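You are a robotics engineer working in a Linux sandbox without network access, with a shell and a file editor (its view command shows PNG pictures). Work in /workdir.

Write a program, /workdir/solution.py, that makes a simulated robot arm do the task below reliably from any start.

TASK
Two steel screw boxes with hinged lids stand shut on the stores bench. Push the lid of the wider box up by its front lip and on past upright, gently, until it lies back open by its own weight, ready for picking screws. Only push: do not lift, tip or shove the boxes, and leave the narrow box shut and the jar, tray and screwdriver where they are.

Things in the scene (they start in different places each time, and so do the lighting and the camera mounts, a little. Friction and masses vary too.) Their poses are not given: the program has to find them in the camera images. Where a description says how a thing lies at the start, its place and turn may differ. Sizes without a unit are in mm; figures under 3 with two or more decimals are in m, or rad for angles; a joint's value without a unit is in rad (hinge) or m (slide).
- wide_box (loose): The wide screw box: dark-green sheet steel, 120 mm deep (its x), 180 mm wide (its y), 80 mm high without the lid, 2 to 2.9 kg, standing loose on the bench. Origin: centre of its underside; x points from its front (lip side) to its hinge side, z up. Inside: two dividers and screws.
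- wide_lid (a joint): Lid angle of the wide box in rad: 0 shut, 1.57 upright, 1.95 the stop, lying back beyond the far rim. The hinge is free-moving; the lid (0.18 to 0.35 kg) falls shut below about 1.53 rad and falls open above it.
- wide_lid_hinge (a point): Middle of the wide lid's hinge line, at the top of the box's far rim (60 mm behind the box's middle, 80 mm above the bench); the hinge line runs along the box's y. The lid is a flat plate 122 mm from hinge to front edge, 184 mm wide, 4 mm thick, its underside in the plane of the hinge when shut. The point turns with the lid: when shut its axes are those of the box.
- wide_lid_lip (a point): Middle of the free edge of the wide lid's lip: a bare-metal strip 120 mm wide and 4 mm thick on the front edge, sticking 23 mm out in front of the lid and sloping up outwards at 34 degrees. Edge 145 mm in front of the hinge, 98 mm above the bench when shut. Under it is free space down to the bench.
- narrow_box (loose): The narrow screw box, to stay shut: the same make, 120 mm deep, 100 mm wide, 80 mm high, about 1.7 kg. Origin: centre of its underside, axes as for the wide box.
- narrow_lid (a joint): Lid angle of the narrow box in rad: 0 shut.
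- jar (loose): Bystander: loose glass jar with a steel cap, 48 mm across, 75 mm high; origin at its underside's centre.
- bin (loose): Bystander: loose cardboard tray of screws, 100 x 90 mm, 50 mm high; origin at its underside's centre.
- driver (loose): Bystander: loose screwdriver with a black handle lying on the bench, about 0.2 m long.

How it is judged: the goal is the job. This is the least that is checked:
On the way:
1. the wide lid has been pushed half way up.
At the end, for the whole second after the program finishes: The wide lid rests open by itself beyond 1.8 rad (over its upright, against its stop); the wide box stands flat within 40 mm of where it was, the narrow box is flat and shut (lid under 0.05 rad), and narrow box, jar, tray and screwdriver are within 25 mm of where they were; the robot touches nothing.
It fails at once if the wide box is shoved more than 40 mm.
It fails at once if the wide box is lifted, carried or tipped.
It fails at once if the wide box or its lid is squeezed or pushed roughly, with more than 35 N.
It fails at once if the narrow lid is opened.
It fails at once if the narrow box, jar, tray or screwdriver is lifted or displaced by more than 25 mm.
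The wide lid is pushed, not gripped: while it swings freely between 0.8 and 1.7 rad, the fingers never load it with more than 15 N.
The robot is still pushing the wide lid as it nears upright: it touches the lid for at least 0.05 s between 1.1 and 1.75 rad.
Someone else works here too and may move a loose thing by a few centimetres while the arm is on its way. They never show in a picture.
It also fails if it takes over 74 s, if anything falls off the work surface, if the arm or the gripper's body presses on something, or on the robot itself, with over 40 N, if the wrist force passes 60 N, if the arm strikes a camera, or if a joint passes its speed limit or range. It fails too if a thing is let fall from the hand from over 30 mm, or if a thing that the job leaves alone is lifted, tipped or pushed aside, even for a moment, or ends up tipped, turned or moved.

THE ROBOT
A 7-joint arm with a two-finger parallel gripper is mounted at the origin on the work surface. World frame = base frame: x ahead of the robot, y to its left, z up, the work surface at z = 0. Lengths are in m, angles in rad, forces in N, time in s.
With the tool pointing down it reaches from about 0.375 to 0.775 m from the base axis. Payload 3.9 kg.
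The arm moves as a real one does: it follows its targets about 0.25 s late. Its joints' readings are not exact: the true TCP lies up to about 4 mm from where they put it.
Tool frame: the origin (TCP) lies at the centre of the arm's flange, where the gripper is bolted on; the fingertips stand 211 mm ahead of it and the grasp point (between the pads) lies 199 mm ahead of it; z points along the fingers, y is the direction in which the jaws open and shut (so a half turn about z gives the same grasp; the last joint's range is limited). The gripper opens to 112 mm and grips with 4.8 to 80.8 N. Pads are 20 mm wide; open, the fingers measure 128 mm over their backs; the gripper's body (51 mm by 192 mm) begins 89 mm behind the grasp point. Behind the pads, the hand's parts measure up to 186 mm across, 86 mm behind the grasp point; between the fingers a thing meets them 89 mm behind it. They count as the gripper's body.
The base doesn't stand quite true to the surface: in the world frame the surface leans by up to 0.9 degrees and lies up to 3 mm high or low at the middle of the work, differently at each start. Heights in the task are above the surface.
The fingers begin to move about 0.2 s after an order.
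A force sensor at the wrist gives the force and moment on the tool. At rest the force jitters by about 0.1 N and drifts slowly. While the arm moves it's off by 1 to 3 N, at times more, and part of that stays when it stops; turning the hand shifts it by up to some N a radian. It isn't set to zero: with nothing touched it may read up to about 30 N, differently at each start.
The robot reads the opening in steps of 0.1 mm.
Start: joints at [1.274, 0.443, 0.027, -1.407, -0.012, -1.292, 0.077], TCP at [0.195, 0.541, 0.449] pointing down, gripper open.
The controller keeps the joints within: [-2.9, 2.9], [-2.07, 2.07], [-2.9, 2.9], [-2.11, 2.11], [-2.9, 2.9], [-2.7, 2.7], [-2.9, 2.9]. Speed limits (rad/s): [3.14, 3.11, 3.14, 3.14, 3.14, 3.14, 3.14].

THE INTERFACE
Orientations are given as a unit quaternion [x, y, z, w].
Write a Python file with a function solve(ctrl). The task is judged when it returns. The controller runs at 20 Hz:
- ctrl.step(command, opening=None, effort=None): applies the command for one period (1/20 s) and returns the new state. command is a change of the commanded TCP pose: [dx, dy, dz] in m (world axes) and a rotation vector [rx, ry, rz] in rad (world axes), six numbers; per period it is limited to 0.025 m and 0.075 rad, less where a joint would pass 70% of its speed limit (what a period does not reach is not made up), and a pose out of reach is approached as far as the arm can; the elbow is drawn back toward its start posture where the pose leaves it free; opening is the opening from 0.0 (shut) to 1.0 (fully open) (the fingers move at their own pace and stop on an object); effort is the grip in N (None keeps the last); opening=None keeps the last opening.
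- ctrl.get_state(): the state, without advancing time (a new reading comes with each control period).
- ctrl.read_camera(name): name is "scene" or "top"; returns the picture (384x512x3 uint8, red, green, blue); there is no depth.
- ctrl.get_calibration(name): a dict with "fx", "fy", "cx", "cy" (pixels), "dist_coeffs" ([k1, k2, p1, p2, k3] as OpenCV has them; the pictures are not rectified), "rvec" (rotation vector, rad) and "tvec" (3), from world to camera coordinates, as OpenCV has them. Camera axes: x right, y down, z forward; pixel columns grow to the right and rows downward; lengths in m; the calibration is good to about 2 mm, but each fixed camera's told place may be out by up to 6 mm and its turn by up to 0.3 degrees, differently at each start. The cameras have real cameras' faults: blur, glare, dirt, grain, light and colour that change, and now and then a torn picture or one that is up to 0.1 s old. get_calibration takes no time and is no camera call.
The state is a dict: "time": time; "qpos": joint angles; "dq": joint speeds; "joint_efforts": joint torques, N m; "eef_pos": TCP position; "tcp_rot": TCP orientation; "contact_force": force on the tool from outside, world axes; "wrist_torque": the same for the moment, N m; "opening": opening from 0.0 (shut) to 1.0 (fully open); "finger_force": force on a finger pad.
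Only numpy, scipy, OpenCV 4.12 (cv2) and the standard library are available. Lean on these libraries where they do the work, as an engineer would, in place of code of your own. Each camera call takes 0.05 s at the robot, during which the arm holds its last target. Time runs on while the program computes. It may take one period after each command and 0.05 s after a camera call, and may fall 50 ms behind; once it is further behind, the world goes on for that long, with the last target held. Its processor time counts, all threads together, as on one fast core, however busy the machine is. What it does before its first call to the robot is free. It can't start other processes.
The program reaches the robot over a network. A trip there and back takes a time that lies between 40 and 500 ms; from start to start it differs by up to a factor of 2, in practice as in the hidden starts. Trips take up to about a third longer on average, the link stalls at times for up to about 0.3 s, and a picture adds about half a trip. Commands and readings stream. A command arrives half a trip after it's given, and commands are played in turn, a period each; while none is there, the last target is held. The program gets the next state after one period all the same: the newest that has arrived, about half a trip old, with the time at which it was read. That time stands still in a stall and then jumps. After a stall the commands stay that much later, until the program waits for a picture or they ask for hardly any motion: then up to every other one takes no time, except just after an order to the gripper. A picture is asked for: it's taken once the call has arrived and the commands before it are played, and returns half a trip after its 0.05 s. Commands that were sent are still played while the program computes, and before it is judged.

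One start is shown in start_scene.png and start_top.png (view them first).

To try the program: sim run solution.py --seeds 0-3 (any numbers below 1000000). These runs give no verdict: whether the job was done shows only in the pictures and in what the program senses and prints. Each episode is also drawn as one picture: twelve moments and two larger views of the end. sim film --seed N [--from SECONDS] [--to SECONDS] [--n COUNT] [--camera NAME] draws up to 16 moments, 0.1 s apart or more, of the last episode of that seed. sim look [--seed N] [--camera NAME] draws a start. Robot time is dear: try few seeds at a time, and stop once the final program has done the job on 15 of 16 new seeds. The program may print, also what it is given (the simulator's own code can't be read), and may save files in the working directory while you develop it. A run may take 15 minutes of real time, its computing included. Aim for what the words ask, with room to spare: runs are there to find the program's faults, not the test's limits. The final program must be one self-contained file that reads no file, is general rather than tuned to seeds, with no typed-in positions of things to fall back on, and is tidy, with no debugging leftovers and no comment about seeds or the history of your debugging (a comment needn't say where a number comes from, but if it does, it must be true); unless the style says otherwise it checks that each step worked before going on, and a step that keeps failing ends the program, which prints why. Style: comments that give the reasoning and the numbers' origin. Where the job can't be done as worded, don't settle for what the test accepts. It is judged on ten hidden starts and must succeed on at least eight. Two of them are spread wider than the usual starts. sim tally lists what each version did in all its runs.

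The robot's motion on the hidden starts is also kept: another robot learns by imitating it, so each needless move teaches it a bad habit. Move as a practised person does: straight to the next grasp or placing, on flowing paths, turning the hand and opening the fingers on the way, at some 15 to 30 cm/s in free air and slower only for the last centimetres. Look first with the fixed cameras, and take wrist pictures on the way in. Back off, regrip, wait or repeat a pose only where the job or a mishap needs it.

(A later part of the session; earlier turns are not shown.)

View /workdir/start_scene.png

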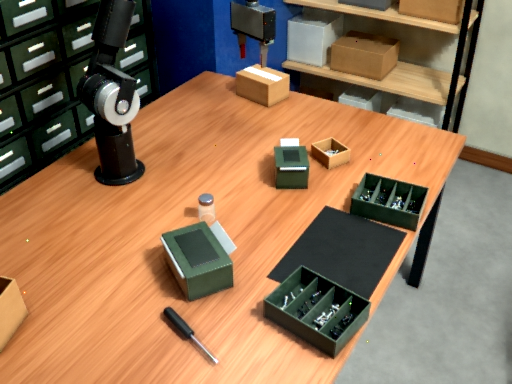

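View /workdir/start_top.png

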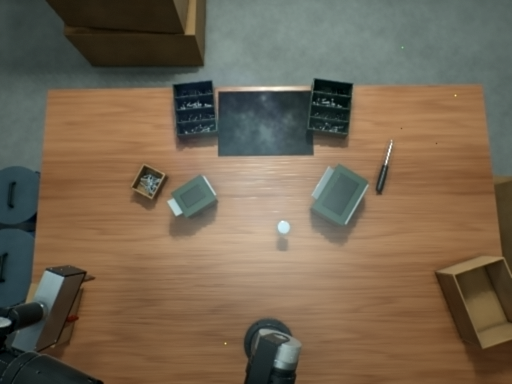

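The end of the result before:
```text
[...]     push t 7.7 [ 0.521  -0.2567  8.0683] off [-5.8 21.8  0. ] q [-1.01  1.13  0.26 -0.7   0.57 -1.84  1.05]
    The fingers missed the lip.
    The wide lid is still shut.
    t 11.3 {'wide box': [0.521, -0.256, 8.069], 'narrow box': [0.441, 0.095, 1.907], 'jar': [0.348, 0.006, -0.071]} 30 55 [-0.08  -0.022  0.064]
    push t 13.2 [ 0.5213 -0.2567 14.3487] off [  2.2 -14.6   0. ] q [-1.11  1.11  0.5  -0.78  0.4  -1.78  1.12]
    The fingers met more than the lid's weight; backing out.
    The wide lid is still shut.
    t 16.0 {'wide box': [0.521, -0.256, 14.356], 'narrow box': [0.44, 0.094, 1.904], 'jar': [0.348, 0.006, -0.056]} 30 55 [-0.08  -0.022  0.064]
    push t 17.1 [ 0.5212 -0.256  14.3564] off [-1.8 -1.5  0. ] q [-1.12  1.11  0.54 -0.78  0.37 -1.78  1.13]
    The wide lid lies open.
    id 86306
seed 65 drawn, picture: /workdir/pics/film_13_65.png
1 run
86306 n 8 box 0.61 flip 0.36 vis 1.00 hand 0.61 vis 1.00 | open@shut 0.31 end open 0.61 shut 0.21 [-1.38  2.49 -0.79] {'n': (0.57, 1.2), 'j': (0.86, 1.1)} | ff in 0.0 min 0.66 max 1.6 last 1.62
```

```bash
cd /workdir; cat solution.py wrap.txt > dev.py; sim run dev.py --seeds 2,49,53,54,62 | tee o.txt | grep -v drawn;  python3 margins.py $(awk '/ id /{print $2}' o.txt)
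```

```bash
cd /workdir; wc -l solution.py; sed -n '/^HAND_MATCH/,$p' solution.py
```

```text
seed 2: ran (12.7 s, 0.78 s of it while the program computed)
  peaks (forces smoothed over 0.04 s; joint_speed as a share of its limit): {'wrist_N': 4.21, 'joint_speed': 0.41}
  printed:
    t 0.9 {'wide box': [0.475, 0.083, 2.08], 'narrow box': [0.585, -0.106, 3.63], 'jar': [0.376, -0.034, -0.035]} 30 35 [-0.081  0.054  0.056]
    push t 5.1 [0.4754 0.0828 2.078 ] off [ 6.1 -2.8  0. ] q [-0.4   0.57 -0.09 -1.66  0.61 -1.29 -2.33]
    The wide lid lies open.
    id 28319
seed 49: ran (12.22 s, 0.83 s of it while the program computed)
  peaks (forces smoothed over 0.04 s; joint_speed as a share of its limit): {'wrist_N': 3.09, 'joint_speed': 0.3}
  printed:
    t 0.9 {'wide box': [0.524, 0.06, 0.335], 'narrow box': [0.491, -0.258, 1.772], 'jar': [0.369, 0.052, -0.01]} 85 55 [-0.079  0.056  0.06 ]
    push t 5.1 [0.5237 0.0596 0.3353] off [0.9 2.4 0. ] q [ 1.44  0.88 -0.64 -1.88 -0.42 -1.02  2.33]
    The wide lid lies open.
    id 49796
seed 53: ran (12.62 s, 0.82 s of it while the program computed)
  peaks (forces smoothed over 0.04 s; joint_speed as a share of its limit): {'wrist_N': 3.22, 'joint_speed': 0.18}
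  printed:
    t 0.9 {'wide box': [0.517, -0.244, 2.683], 'narrow box': [0.535, 0.261, 3.349], 'jar': [0.377, 0.007, 0.015]} -85 55 [-0.079 -0.051  0.057]
    push t 5.5 [ 0.5165 -0.244   2.6868] off [-1.5 -7.3  0. ] q [ 0.17  1.18 -0.18 -0.83 -0.59 -1.73 -0.89]
    The wide lid lies open.
    id 98208
seed 54: ran (12.27 s, 0.86 s of it while the program computed)
  peaks (forces smoothed over 0.04 s; joint_speed as a share of its limit): {'wrist_N': 2.6, 'joint_speed': 0.16}
  printed:
    t 1.0 {'wide box': [0.671, -0.069, 5.109], 'narrow box': [0.468, 0.04, 5.516], 'jar': [0.397, -0.037, 0.013]} 15 55 [-0.078  0.001  0.065]
    push t 5.1 [ 0.6712 -0.0682  5.1086] off [ 4.9 -0.6  0. ] q [ 0.67  0.97 -0.22 -1.32 -0.71 -1.36 -0.86]
    The wide lid lies open.
    id 30006
seed 62: ran (13.46 s, 0.9 s of it while the program computed)
  peaks (forces smoothed over 0.04 s; joint_speed as a share of its limit): {'wrist_N': 2.5, 'joint_speed': 0.27}
  printed:
    t 0.9 {'wide box': [0.66, -0.052, 1.968], 'narrow box': [0.574, 0.108, 1.401], 'jar': [0.342, 0.055, 0.038]} 30 55 [-0.08   0.003  0.064]
    push t 5.8 [ 0.659  -0.0533  8.2588] off [-10.2  -4.7   0. ] q [-0.65  1.13  0.19 -0.7   0.7  -1.74  1.13]
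    The wide lid lies open.
    id 42959
5 run
28319 n 3 box 0.70 flip 0.40 vis 1.00 hand 0.71 vis 0.96 | open@shut 0.35 end open 0.53 shut 0.11 [-1.59  3.53 -0.19] {'n': (0.55, 0.8), 'j': (0.0, 76.1)} | ff in 0.0 min 0.50 max 1.4 last 1.63
49796 n 3 box 0.75 flip 0.44 vis 1.00 hand 0.80 vis 1.00 | open@shut 0.35 end open 0.62 shut 0.28 [4.19 0.61 0.39] {'n': (0.7, 0.4), 'j': (0.88, 0.6)} | ff in 0.0 min 0.48 max 1.1 last 1.56
98208 n 3 box 0.65 flip 0.47 vis 1.00 hand 0.78 vis 1.00 | open@shut 0.38 end open 0.76 shut 0.25 [1.23 1.34 0.34] {'n': (0.62, 2.4), 'j': (0.88, 0.8)} | ff in 0.0 min 0.38 max 1.1 last 1.58
30006 n 3 box 0.73 flip 0.46 vis 1.00 hand 0.83 vis 1.00 | open@shut 0.30 end open 0.69 shut 0.26 [ 2.54 -3.77  0.36] {'n': (0.62, 0.3), 'j': (0.78, 0.3)} | ff in 0.0 min 0.64 max 1.2 last 1.65
42959 n 4 box 0.76 flip 0.40 vis 1.00 hand 0.72 vis 1.00 | open@shut 0.32 end open 0.55 shut 0.37 [ 5.06  5.27 -2.01] {} | ff in 0.0 min 0.52 max 0.9 last 1.64
```

```text
633 solution.py
HAND_MATCH = 0.38  # least edge score for the hand, about half of what it usually gets
CELL = 0.004  # grid of the coarse search, a little over a pixel


class Camera:
    def __init__(self, ctrl, name):
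        cal = ctrl.get_calibration(name)
        self.ctrl, self.name = ctrl, name
        self.matrix = np.array([[cal["fx"], 0, cal["cx"]], [0, cal["fy"], cal["cy"]], [0, 0, 1]])
        self.rvec, self.tvec, self.distortion = (
            np.array(cal[key], float) for key in ("rvec", "tvec", "dist_coeffs"))
        self.place = -Rotation.from_rotvec(self.rvec).inv().apply(self.tvec)

    def project(self, points):
        pixels, _ = cv2.projectPoints(points.reshape(-1, 3), self.rvec, self.tvec,
                                      self.matrix, self.distortion)
        return pixels.reshape(points.shape[:-1] + (2,)).astype(np.float32)

    def hidden(self, q, points):
        """Which points (m, 3) or (n, m, 3) the arm hides in postures q (n, 7)."""
        centres, radii = arm_balls(q)
        centres, rays = centres - self.place, points - self.place
        reach = np.linalg.norm(rays, axis=-1, keepdims=True)
        depth = (rays / reach) @ centres.transpose(0, 2, 1)
        miss_squared = (centres ** 2).sum(-1)[:, None] - depth ** 2
        return ((miss_squared < radii ** 2) & (depth < reach - radii)).any(-1)

    def look(self):
        image = self.ctrl.read_camera(self.name)
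        return View(self, image, self.ctrl.get_state())


def edge_field(image):
    """Edge direction per pixel as (cos, sin) of twice its angle, times a strength 0..1.

    Light and colour change from start to start, but the edges' directions do not.
    Doubling the angle makes it irrelevant which side of an edge is the brighter one.
    """
    image = cv2.GaussianBlur(image, (0, 0), 0.8)
    gx = cv2.Scharr(image, -1, 1, 0, scale=1 / 32)
    gy = cv2.Scharr(image, -1, 0, 1, scale=1 / 32)
    xx, yy, xy = (gx * gx).sum(2), (gy * gy).sum(2), (gx * gy).sum(2)
    size = np.sqrt(xx + yy) + 1e-6
    grain = 1.5 * np.median(size) + 0.004  # most pixels show no edge, just wood and noise
    return np.dstack([yy - xx, -2 * xy]) / (size * (size + grain))[..., None]


def doubled_direction(pieces):
    step = pieces[..., 1, :] - pieces[..., 0, :]
    angle = 2 * np.arctan2(step[..., 1], step[..., 0])
    return np.stack([np.cos(angle), np.sin(angle)], axis=-1)


class View:
    """One picture, with the arm's state when it was taken."""

    def __init__(self, camera, image, state):
        self.camera, self.state = camera, state
        # The root lifts the dark boxes' edges; the offset keeps it from lifting the grain.
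        self.image = np.sqrt(image.astype(np.float32) / 255 + 0.04)
        self.field = edge_field(self.image)

    def visible(self, pieces):
        return ~self.camera.hidden(np.array([self.state["qpos"]]), pieces.mean(1))[0]

    def score(self, pieces):
        """How well edges in the picture run along world pieces: 0 by chance, at most 1."""
        pixels = self.camera.project(pieces)
        seen = cv2.remap(self.field, pixels.mean(1)[None], None, cv2.INTER_CUBIC)[0]
        return float((seen * doubled_direction(pixels)).sum(1).mean())

    def refine(self, edges, pose):
        """Polish a pose on the edges the arm does not hide: (score, pose)."""
        shown = self.visible(to_world(pose, edges))
        if shown.mean() < 0.4:
            return 0.0, pose
        edges, unit = edges[shown], np.array([0.003, 0.003, 0.04])  # about a pixel each
        fit = minimize(lambda x: -self.score(to_world(pose + x * unit, edges)), np.zeros(3),
                       method="Nelder-Mead",
                       options=dict(initial_simplex=np.eye(4, 3), xatol=0.1, fatol=0.01))
        return -fit.fun, pose + fit.x * unit

    def find(self, thing, last=None, taken=()):
        """Search for a thing, away from the places taken: (score, pose).

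        One seen before can only have been nudged, so it is sought within 80 mm and
        0.8 rad of its last pose; a new one all over the bench ahead of the robot.
        """
        yaws = np.linspace(0, 2 * np.pi, thing.yaws, endpoint=False)
        if last is None:
            centre, spread = (0.53, 0.0), (0.27, 0.46)
        else:
            centre, spread = last[:2], (0.08, 0.08)
            yaws = last[2] + yaws[np.cos(yaws) > np.cos(0.8)]
        margin = int(np.linalg.norm(thing.edges[..., :2], axis=-1).max() / CELL) + 2
        xs, ys = (c + CELL * np.arange(-n, n + 1)
                  for c, n in zip(centre, (np.array(spread) / CELL).astype(int) + margin))
        # A true-to-scale plan view at the thing's level; its pixel map is smooth enough
        # to be projected at every fourth cell or so and interpolated.
        coarse = [np.interp((np.arange(len(a) // 4) + 0.5) * len(a) / (len(a) // 4) - 0.5,
                            np.arange(len(a)), a) for a in (xs, ys)]
        grid = np.stack(np.meshgrid(*coarse, [thing.level]), axis=-1)[:, :, 0]
        pixel_map = cv2.resize(self.camera.project(grid), (len(xs), len(ys)))
        plan = cv2.remap(self.image, pixel_map, None, cv2.INTER_LINEAR)
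        field = edge_field(plan)
        inner = slice(margin, -margin)
        xs, ys = np.meshgrid(xs[inner], ys[inner])
        free = np.ones(xs.shape, np.uint8)
        if thing.yaws == 1:  # the cap's shadow is just as round, but darker than the bench
            blue = plan[..., 2]
            free &= (cv2.blur(blue, (7, 7)) > cv2.blur(blue, (17, 17)))[inner, inner]
        elif last is None:  # a lid is plain in the middle; a tray of screws is all edges
            free &= cv2.blur(np.linalg.norm(field, axis=2), (7, 7))[inner, inner] < 0.55
        for x, y, _ in taken:
            free[np.hypot(xs - x, ys - y) < 0.07] = 0
        peaks = []
        for yaw in yaws:
            pieces = to_world((0, 0, yaw), thing.edges)
            column, row = np.round(pieces.mean(1)[:, :2].T / CELL).astype(int) + margin
            template = np.zeros((2 * margin + 1, 2 * margin + 1, 2), np.float32)
            np.add.at(template, (row, column), doubled_direction(pieces))
            _, value, _, (i, j) = cv2.minMaxLoc(
                cv2.matchTemplate(field, template, cv2.TM_CCORR), free)
            peaks.append((value, xs[j, i], ys[j, i], yaw))
        # The coarse grid can rank near-equal peaks wrongly, so polish the best three.
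        fits = [self.refine(thing.edges, np.array(peak[1:])) for peak in sorted(peaks)[-3:]]
        return max(fits, key=lambda fit: fit[0])

    def hand_offset(self):
        """How far the hand appears from where the joints put it; None if it isn't seen."""
        tip, rot = tool_pose(self.state)
        marks = hand_marks(tip, rot)
        marks = marks[self.visible(marks)]
        if len(marks) < len(HAND_EDGES) / 3:
            return None

        def misfit(shift):
            return -self.score(marks + [*shift, 0])

        # Camera place (6 mm), turn (0.3 degrees at 1.1 m) and arm (4 mm) add up to 16 mm.
        start = min(product(np.arange(-0.016, 0.017, 0.002), repeat=2), key=misfit)
        fit = minimize(misfit, start, method="Nelder-Mead",
                       options=dict(initial_simplex=start + 0.001 * np.eye(3, 2), fatol=0.01))
        return np.r_[fit.x, 0] if -fit.fun > HAND_MATCH else None


# The bright side plate of the gripper's body and the shut fingers' outline, in the tool
# frame, measured in top pictures.
HAND_EDGES = outline(
    [(BODY_HALF_X, y, z) for z, y, _ in rectangle(-0.001, 0.097, 0.092, 0)],
    [(TIP_HALF_X, -0.014, 0.130), (TIP_HALF_X, -TIP_HALF_Y, TIP),
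     (TIP_HALF_X, TIP_HALF_Y, TIP), (TIP_HALF_X, 0.014, 0.130)])


def hand_marks(tip, rot):
    """HAND_EDGES in the world, on whichever side of the hand faces up."""
    return (HAND_EDGES * [np.sign(rot[2, 0]), 1, 1] - TIP * UP) @ rot.T + tip


def survey(view, known):
    """Poses of the things seen in a top picture, given those known from before."""
    seen = {}
    for name, thing in THINGS.items():
        score, pose = view.find(thing, known.get(name), seen.values())
        if score > thing.match:
            seen[name] = pose
    return seen


def lid_is_open(cameras, box):
    """Does the box look open rather than shut? The next camera is asked only in doubt."""
    wide = THINGS["wide box"]
    for camera in cameras * 2:
        view = camera.look()
        opened, shut = view.refine(OPEN_BOX, box)[0], view.refine(wide.edges, box)[0]
        if max(opened, shut) > wide.match and abs(opened - shut) > 0.08:
            return opened > shut
    raise Failure("neither camera shows whether the lid is open")


# ---------------------------------------------------------------- planning

# A way to do the push, in the box's frame: the hand's rotation, fingertip paths (entry
# from the hover to under the lip, then the arc), and how much less it is liked.
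Push = namedtuple("Push", "rot entry arc cost")


def design_push(side, lean, across, flip):
    """The push with the hand leaning `lean` from upright, `side` round from the box's
    front, meeting the lip `across` from its middle; None if it would need to go too low.
    """
    out = np.array([-np.cos(side), np.sin(side), 0])
    back = np.sin(lean) * out + np.cos(lean) * UP  # from the tips toward the flange
    upper = np.sin(lean) * UP - np.cos(lean) * out  # normal of the rod's upper face
    level = np.cross(UP, out)
    rot = np.column_stack([np.cross(flip * level, -back), flip * level, -back])

    # The nose is the end of the upper face; its corner nearest the box does the pushing.
    nose = np.array([-TIP_HALF_Y * abs(np.sin(side)), across, 0])
    face = np.array([HINGE + nose + [-PUSH_RADIUS, 0, 0] + s * back + t * level
                     for s in np.arange(0, 0.08, 0.001) for t in (-TIP_HALF_Y, 0, TIP_HALF_Y)])
    x, _, z = face[(face[:, 0] > LIP_EDGE) & (abs(face[:, 1]) < LIP_HALF)].T
    # The nose's height over the hinge when the face first meets the lip's underside.
    meets = (HINGE[2] + (LID_FRONT - x) * np.tan(LIP_SLOPE) - z).min()
    if meets < -0.010:  # lower would take the fingers well below the trays' rims
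        return None

    angle = np.linspace((meets - HEADROOM / np.sin(lean)) / PUSH_RADIUS, PUSH_END, 90)
    arc = HINGE + nose - TIP_HALF_X * upper + PUSH_RADIUS * np.column_stack(
        [-np.cos(angle), 0 * angle, np.sin(angle)])
    # The pads slide freely outward along the sloping lip but wedge if driven inward, as
    # they would be on a high bench. So the arc widens by 4 mm on the way up.
    arc[:, 2] += 0.004 * np.sin(np.clip(2 * angle, 0, np.pi / 2))
    # At the hover the fingers clear every lip by 20 mm, should one have been moved there.
    hover = arc[0] + 0.050 * out
    hover[2] = LIP_HEIGHT + 0.030
    entry = bezier(hover, arc[0] + 0.055 * back, arc[0], 30)
    # Straight from the front and in the middle leaves the most room for error, and the
    # steeper the rod stands, the more it pushes the box instead of lifting the lip.
    cost = 0.6 * abs(side) + 4 * abs(across) + 70 * (np.radians(55) - lean) ** 3
    return Push(rot, entry, arc, cost)


# At a lean of 55 degrees the rod lies almost parallel to the 34 degree lip; the steeper
# attitudes reach farther and pass over a close neighbour.
PUSHES = list(filter(None, (design_push(*choice) for choice in product(
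    np.radians([-85, -75, -60, -45, -30, -15, 0, 15, 30, 45, 60, 75, 85]),
    np.radians([35, 45, 55]), (-0.05, -0.045, -0.025, 0, 0.025, 0.045, 0.05), (1, -1)))))

# Points on the fingers and on the body's front face, from the fingertips in tool axes.
HAND_POINTS = np.array(
    list(product((-TIP_HALF_X, TIP_HALF_X), (-0.011, 0.011), np.linspace(-0.09, 0, 7)))
    + list(product((-BODY_HALF_X, BODY_HALF_X), np.linspace(-BODY_HALF_Y, BODY_HALF_Y, 9),
                   (BODY_END - TIP,))))


def clearance(push, poses):
    """Least distance from the hand to a bystander on the way in, up to CLEARANCE."""
    points = to_world(poses["wide box"], push.entry[::-7, None] + HAND_POINTS @ push.rot.T)
    least = CLEARANCE
    for name in poses.keys() - {"wide box"}:
        x, y, yaw = poses[name]
        local = (points - [x, y, 0]) @ yaw_matrix(yaw)
        outside = local - np.clip(local, THINGS[name].low, THINGS[name].high)
        least = min(least, np.linalg.norm(outside, axis=-1).min())
    return least


def flight(start, end, count):
    """A path that keeps its height at first and then sinks onto its end."""
    control = 0.25 * start + 0.75 * end
    # A long chord would cut inside the arm's least reach (0.375 m), so near the base the
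    # path bows outward, by an amount that vanishes for short hops.
    radius = np.linalg.norm(control[..., :2], axis=-1, keepdims=True)
    length = np.linalg.norm(end - start, axis=-1, keepdims=True)
    control[..., :2] *= 1 + np.clip(0.52 - radius, 0, 0.4 * length ** 2) / radius
    control[..., 2] = np.maximum(start[2], end[..., 2])
    return bezier(start, control, end, count)


def choose_push(state, poses, camera):
    """Play every push through on the arm's model and take the most comfortable one."""
    box = poses["wide box"]
    tip, rot = tool_pose(state)
    rots = yaw_matrix(box[2]) @ np.array([push.rot for push in PUSHES])
    hovers = to_world(box, np.array([push.entry[0] for push in PUSHES]))
    arcs = to_world(box, np.stack([push.arc[[0, 30, 60, -1]] for push in PUSHES], axis=1))
    turns = Rotation.from_matrix(rots @ rot.T).as_rotvec()

    legs = 8
    postures, missed = [np.tile(state["qpos"], (len(PUSHES), 1))], 0
    for k, tips in enumerate([*flight(tip, hovers, legs + 1)[1:], *arcs], start=1):
        now = Rotation.from_rotvec(min(k / legs, 1) * turns).as_matrix() @ rot
        q, miss = follow(postures[-1], tips - TIP * now[:, :, 2], now)
        postures.append(q)
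        missed = np.maximum(missed, miss)
    postures = np.array(postures)

    # Room to the joints' limits, and to the straight elbow and straight wrist at which
    # the arm would whip round (both joints are negative in the start posture).
    room = np.min([(LIMITS - abs(postures)).min(2), -postures[..., 3] - 0.35,
                   -postures[..., 5] - 0.30], axis=(0, 1))
    gap = np.array([clearance(push, poses) for push in PUSHES])
    lid = to_world(box, THINGS["wide box"].edges[::8, 0])
    marks = np.array([hand_marks(*pose)[::12, 0] for pose in zip(hovers, rots)])
    unseen = sum(camera.hidden(postures[legs], points).mean(1) for points in (lid, marks))
    travel = np.linalg.norm(postures[legs] - postures[0], axis=1)

    # Weighted so that room, clearance and a free view count for more than a short way.
    cost = (np.array([push.cost for push in PUSHES]) + 0.5 * travel + 6 * unseen
            + 6 * np.clip(1 - room / 0.3, 0, 1) ** 2 + 20 * (1 - gap / CLEARANCE) ** 2)
    cost[(missed > 0.003) | (room < 0.02) | (gap < 0.005)] = np.inf
    if np.isinf(cost.min()):
        raise Failure("no way under the lip is both in reach and clear of the bystanders")
    return PUSHES[cost.argmin()]


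# ---------------------------------------------------------------- the job

def locate(camera, known, hand=False):
    """Look until the wide box, and the hand if asked, is seen: (poses, hand offset).

    A bystander that the arm hides keeps its known pose.
    """
    for _ in range(TRIES):
        view = camera.look()
        seen = survey(view, known)
        offset = view.hand_offset() if hand else np.zeros(3)
        if "wide box" in seen and offset is not None:
            return {**known, **seen}, offset
    raise Failure("the top camera does not show the "
                  + ("hand" if "wide box" in seen else "shut wide box"))


def line_up(arm, camera, poses):
    """Fly to the hover and see that the plan still holds: (push, poses, hand offset)."""
    for _ in range(TRIES + 1):
        push = choose_push(arm.ctrl.get_state(), poses, camera)
        box, gap = poses["wide box"], clearance(push, poses)
        arm.glide(flight(arm.tip, to_world(box, push.entry[0]), 80), FREE_SPEED,
                  yaw_matrix(box[2]) @ push.rot)
        arm.settle()
        poses, offset = locate(camera, poses, hand=True)
        # The entry takes up a few mm; more means that something was moved meanwhile.
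        drift = to_world(poses["wide box"], push.arc[0]) - to_world(box, push.arc[0])
        if arm.arrived() and np.linalg.norm(drift) < 0.006 \
                and clearance(push, poses) > 0.6 * gap:
            return push, poses, offset
    raise Failure("could not line up: things keep moving, or the arm misses the hover")


def push_lid(arm, push, box, offset):
    """Go in under the lip, carry it past upright and draw back; False if broken off."""
    path = to_world(box, np.vstack([push.entry, push.arc[1:]])) - offset
    index, under = np.arange(len(path)), len(push.entry)
    path += np.clip(1 - index / 12, 0, 1)[:, None] * (arm.tip - path[0])
    # Slow for the last 2 cm in and until the lip is carried, and again toward upright,
    # so that the lid is tipped over and not thrown.
    speed = np.interp(index, [0, under - 6, under + 6, under + 18, len(path) - 28, len(path) - 12],
                      [NEAR_SPEED, TOUCH_SPEED, TOUCH_SPEED, PUSH_SPEED, PUSH_SPEED, TOUCH_SPEED])
    zero = np.array(arm.ctrl.get_state()["contact_force"])
    trail, felt = [arm.tip, arm.tip], False

    def watch(state):
        nonlocal felt
        trail.append(arm.tip)
        felt = felt or state["finger_force"] > LIP_FELT
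        if np.linalg.norm(state["contact_force"] - zero) > SNAG_FORCE:
            raise Snag
        # Only the arc rises above the hover, and by then the lip should be riding on it.
        if not felt and tool_pose(state)[0][2] > path[0, 2] + 0.010:
            raise Miss

    try:
        arm.glide(path, speed, watch=watch)
        arm.glide(np.linspace(arm.tip, arm.tip - 0.05 * arm.rot[:, 2], 20), NEAR_SPEED)
        return True
    except Snag:
        print("The fingers met more than the lid's weight; backing out.")
        arm.glide(np.array(trail[::-1]), PUSH_SPEED)  # this also sets a carried lid down
    except Miss:
        print("The fingers missed the lip.")
    return False


def solve(ctrl):
    top, scene = Camera(ctrl, "top"), Camera(ctrl, "scene")
    arm = Arm(ctrl)
    try:
        poses = {}
        for _ in range(TRIES):
            poses, _ = locate(top, poses)
            push, poses, offset = line_up(arm, top, poses)
            box = poses["wide box"]
            if push_lid(arm, push, box, offset) and lid_is_open([top, scene], box):
                print("The wide lid lies open.")
                return
            print("The wide lid is still shut.")
        raise Failure(f"the lid did not open in {TRIES} pushes")
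    except Failure as reason:
        print("Giving up:", reason)
```

```bash
cd /workdir; cat > ends.py <<'E'
import cv2,sys,numpy as np
o=[]
for f in sys.argv[1:]:
    i=cv2.imread(f);a=cv2.resize(i[0:225,0:300],(600,450))[130:420,150:500];b=i[675:,600:][130:420,150:500];t=np.hstack([a,b]);cv2.putText(t,f.split('_')[-1][:-4],(5,25),0,.8,(255,0,0),2);o.append(t)
cv2.imwrite('z.png',np.vstack([np.hstack(o[k:k+2]) for k in range(0,len(o),2)]))
E
sim run solution.py --seeds 1000-1007 > o.txt; grep -v -e drawn -e printed o.txt | sed 's/peaks.*limit)://'; python3 ends.py $(awk '/drawn/{print $NF}' o.txt)
```

View /workdir/z.png

```text
seed 1000: ran (14.45 s, 0.9 s of it while the program computed)
   {'wrist_N': 1.77, 'joint_speed': 0.29}
    The wide lid lies open.
seed 1001: ran (11.97 s, 0.87 s of it while the program computed)
   {'wrist_N': 2.34, 'joint_speed': 0.17}
    The wide lid lies open.
seed 1002: ran (12.1 s, 0.8 s of it while the program computed)
   {'wrist_N': 2.61, 'joint_speed': 0.14}
    The wide lid lies open.
seed 1003: ran (11.42 s, 0.87 s of it while the program computed)
   {'wrist_N': 2.03, 'joint_speed': 0.21}
    The wide lid lies open.
seed 1004: ran (11.47 s, 0.85 s of it while the program computed)
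   {'wrist_N': 1.93, 'joint_speed': 0.17}
    The wide lid lies open.
seed 1005: ran (12.37 s, 0.8 s of it while the program computed)
   {'wrist_N': 3.89, 'joint_speed': 0.46}
    The wide lid lies open.
seed 1006: ran (12.62 s, 0.82 s of it while the program computed)
   {'wrist_N': 2.38, 'joint_speed': 0.15}
    The wide lid lies open.
seed 1007: ran (12.55 s, 0.82 s of it while the program computed)
   {'wrist_N': 2.58, 'joint_speed': 0.15}
    The wide lid lies open.
8 run
```

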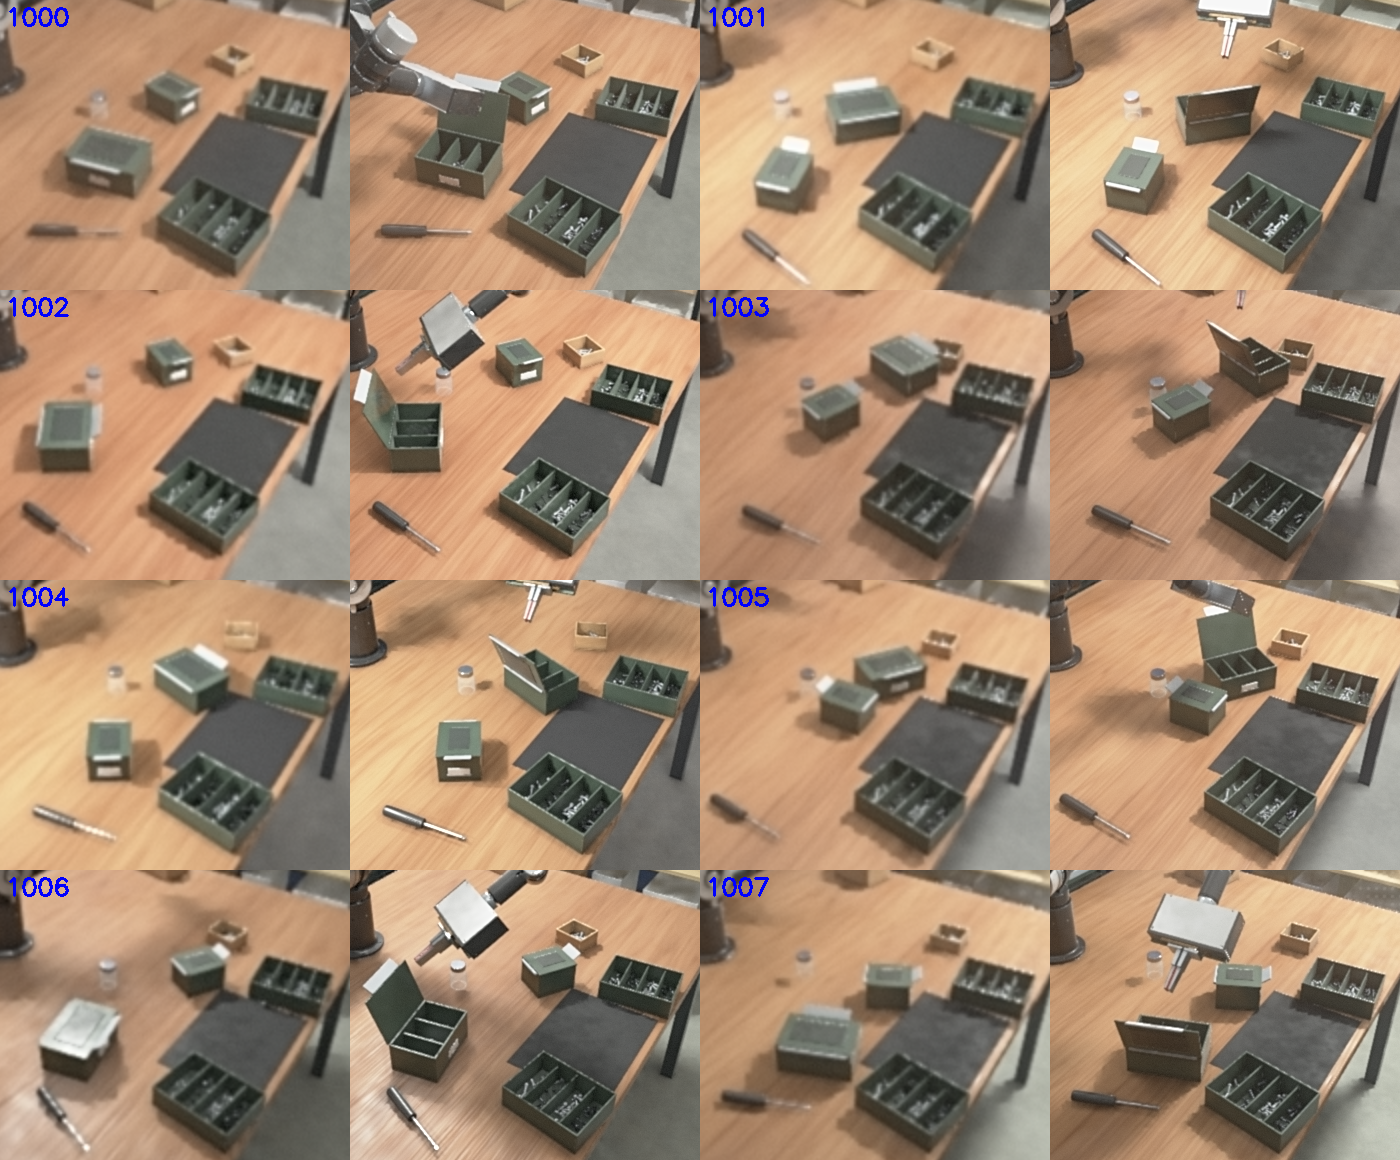

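```bash
cd /workdir; sim run solution.py --seeds 1008-1015 > o.txt; grep -v -e drawn -e printed o.txt | sed 's/peaks.*limit)://'; python3 ends.py $(awk '/drawn/{print $NF}' o.txt); sim tally
```

View /workdir/z.png

```text
seed 1008: ran (11.72 s, 0.87 s of it while the program computed)
   {'wrist_N': 2.93, 'joint_speed': 0.14}
    The wide lid lies open.
seed 1009: ran (11.54 s, 0.85 s of it while the program computed)
   {'wrist_N': 2.5, 'joint_speed': 0.19}
    The wide lid lies open.
seed 1010: ran (13.37 s, 0.81 s of it while the program computed)
   {'wrist_N': 2.83, 'joint_speed': 0.26}
    The wide lid lies open.
seed 1011: ran (12.34 s, 0.84 s of it while the program computed)
   {'wrist_N': 2.0, 'joint_speed': 0.13}
    The wide lid lies open.
seed 1012: ran (11.4 s, 0.83 s of it while the program computed)
   {'wrist_N': 1.96, 'joint_speed': 0.23}
    The wide lid lies open.
seed 1013: ran (12.03 s, 0.89 s of it while the program computed)
   {'wrist_N': 2.71, 'joint_speed': 0.16}
    The wide lid lies open.
seed 1014: ran (12.4 s, 0.82 s of it while the program computed)
   {'wrist_N': 1.65, 'joint_speed': 0.14}
    The wide lid lies open.
seed 1015: ran (13.47 s, 0.9 s of it while the program computed)
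   {'wrist_N': 2.05, 'joint_speed': 0.27}
    The wide lid lies open.
8 run
version 1, grab.py: 2 runs, on seeds 0-1; peak wrist force 0 N, highest fall 0 mm, largest shift of a thing to be left alone 0 mm
version 2, ident.py: 1 runs, on seeds 3; peak wrist force 1 N, highest fall 0 mm, largest shift of a thing to be left alone 0 mm
version 3, dev.py: 3 runs, on seeds 2-3,29; peak wrist force 8 N, highest fall 0 mm, largest shift of a thing to be left alone 0 mm
version 4, dev.py: 6 runs, on seeds 2,7,9,11-13; peak wrist force 7 N, highest fall 0 mm, largest shift of a thing to be left alone 3 mm
version 5, fault.py: 1 runs, on seeds 65; peak wrist force 8 N, highest fall 0 mm, largest shift of a thing to be left alone 2 mm
version 6, dev.py: 5 runs, on seeds 2,49,53-54,62; peak wrist force 4 N, highest fall 0 mm, largest shift of a thing to be left alone 0 mm
version 7, solution.py as it stands: 16 runs, on seeds 1000-1015; peak wrist force 4 N, highest fall 0 mm, largest shift of a thing to be left alone 0 mm
```

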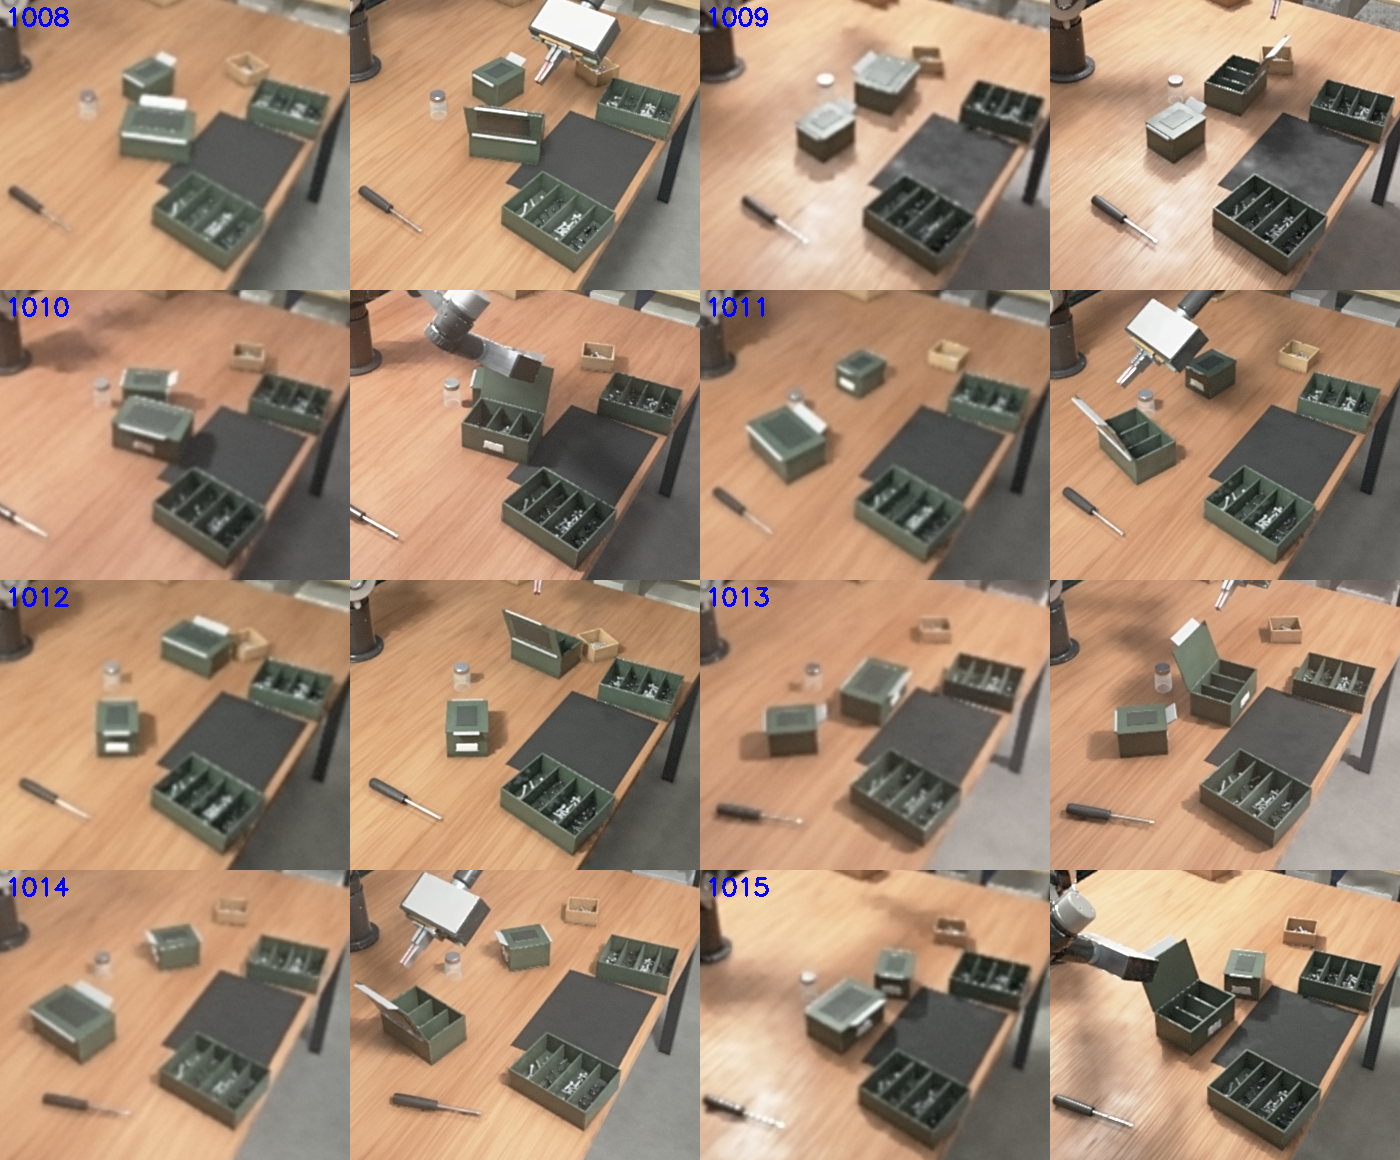

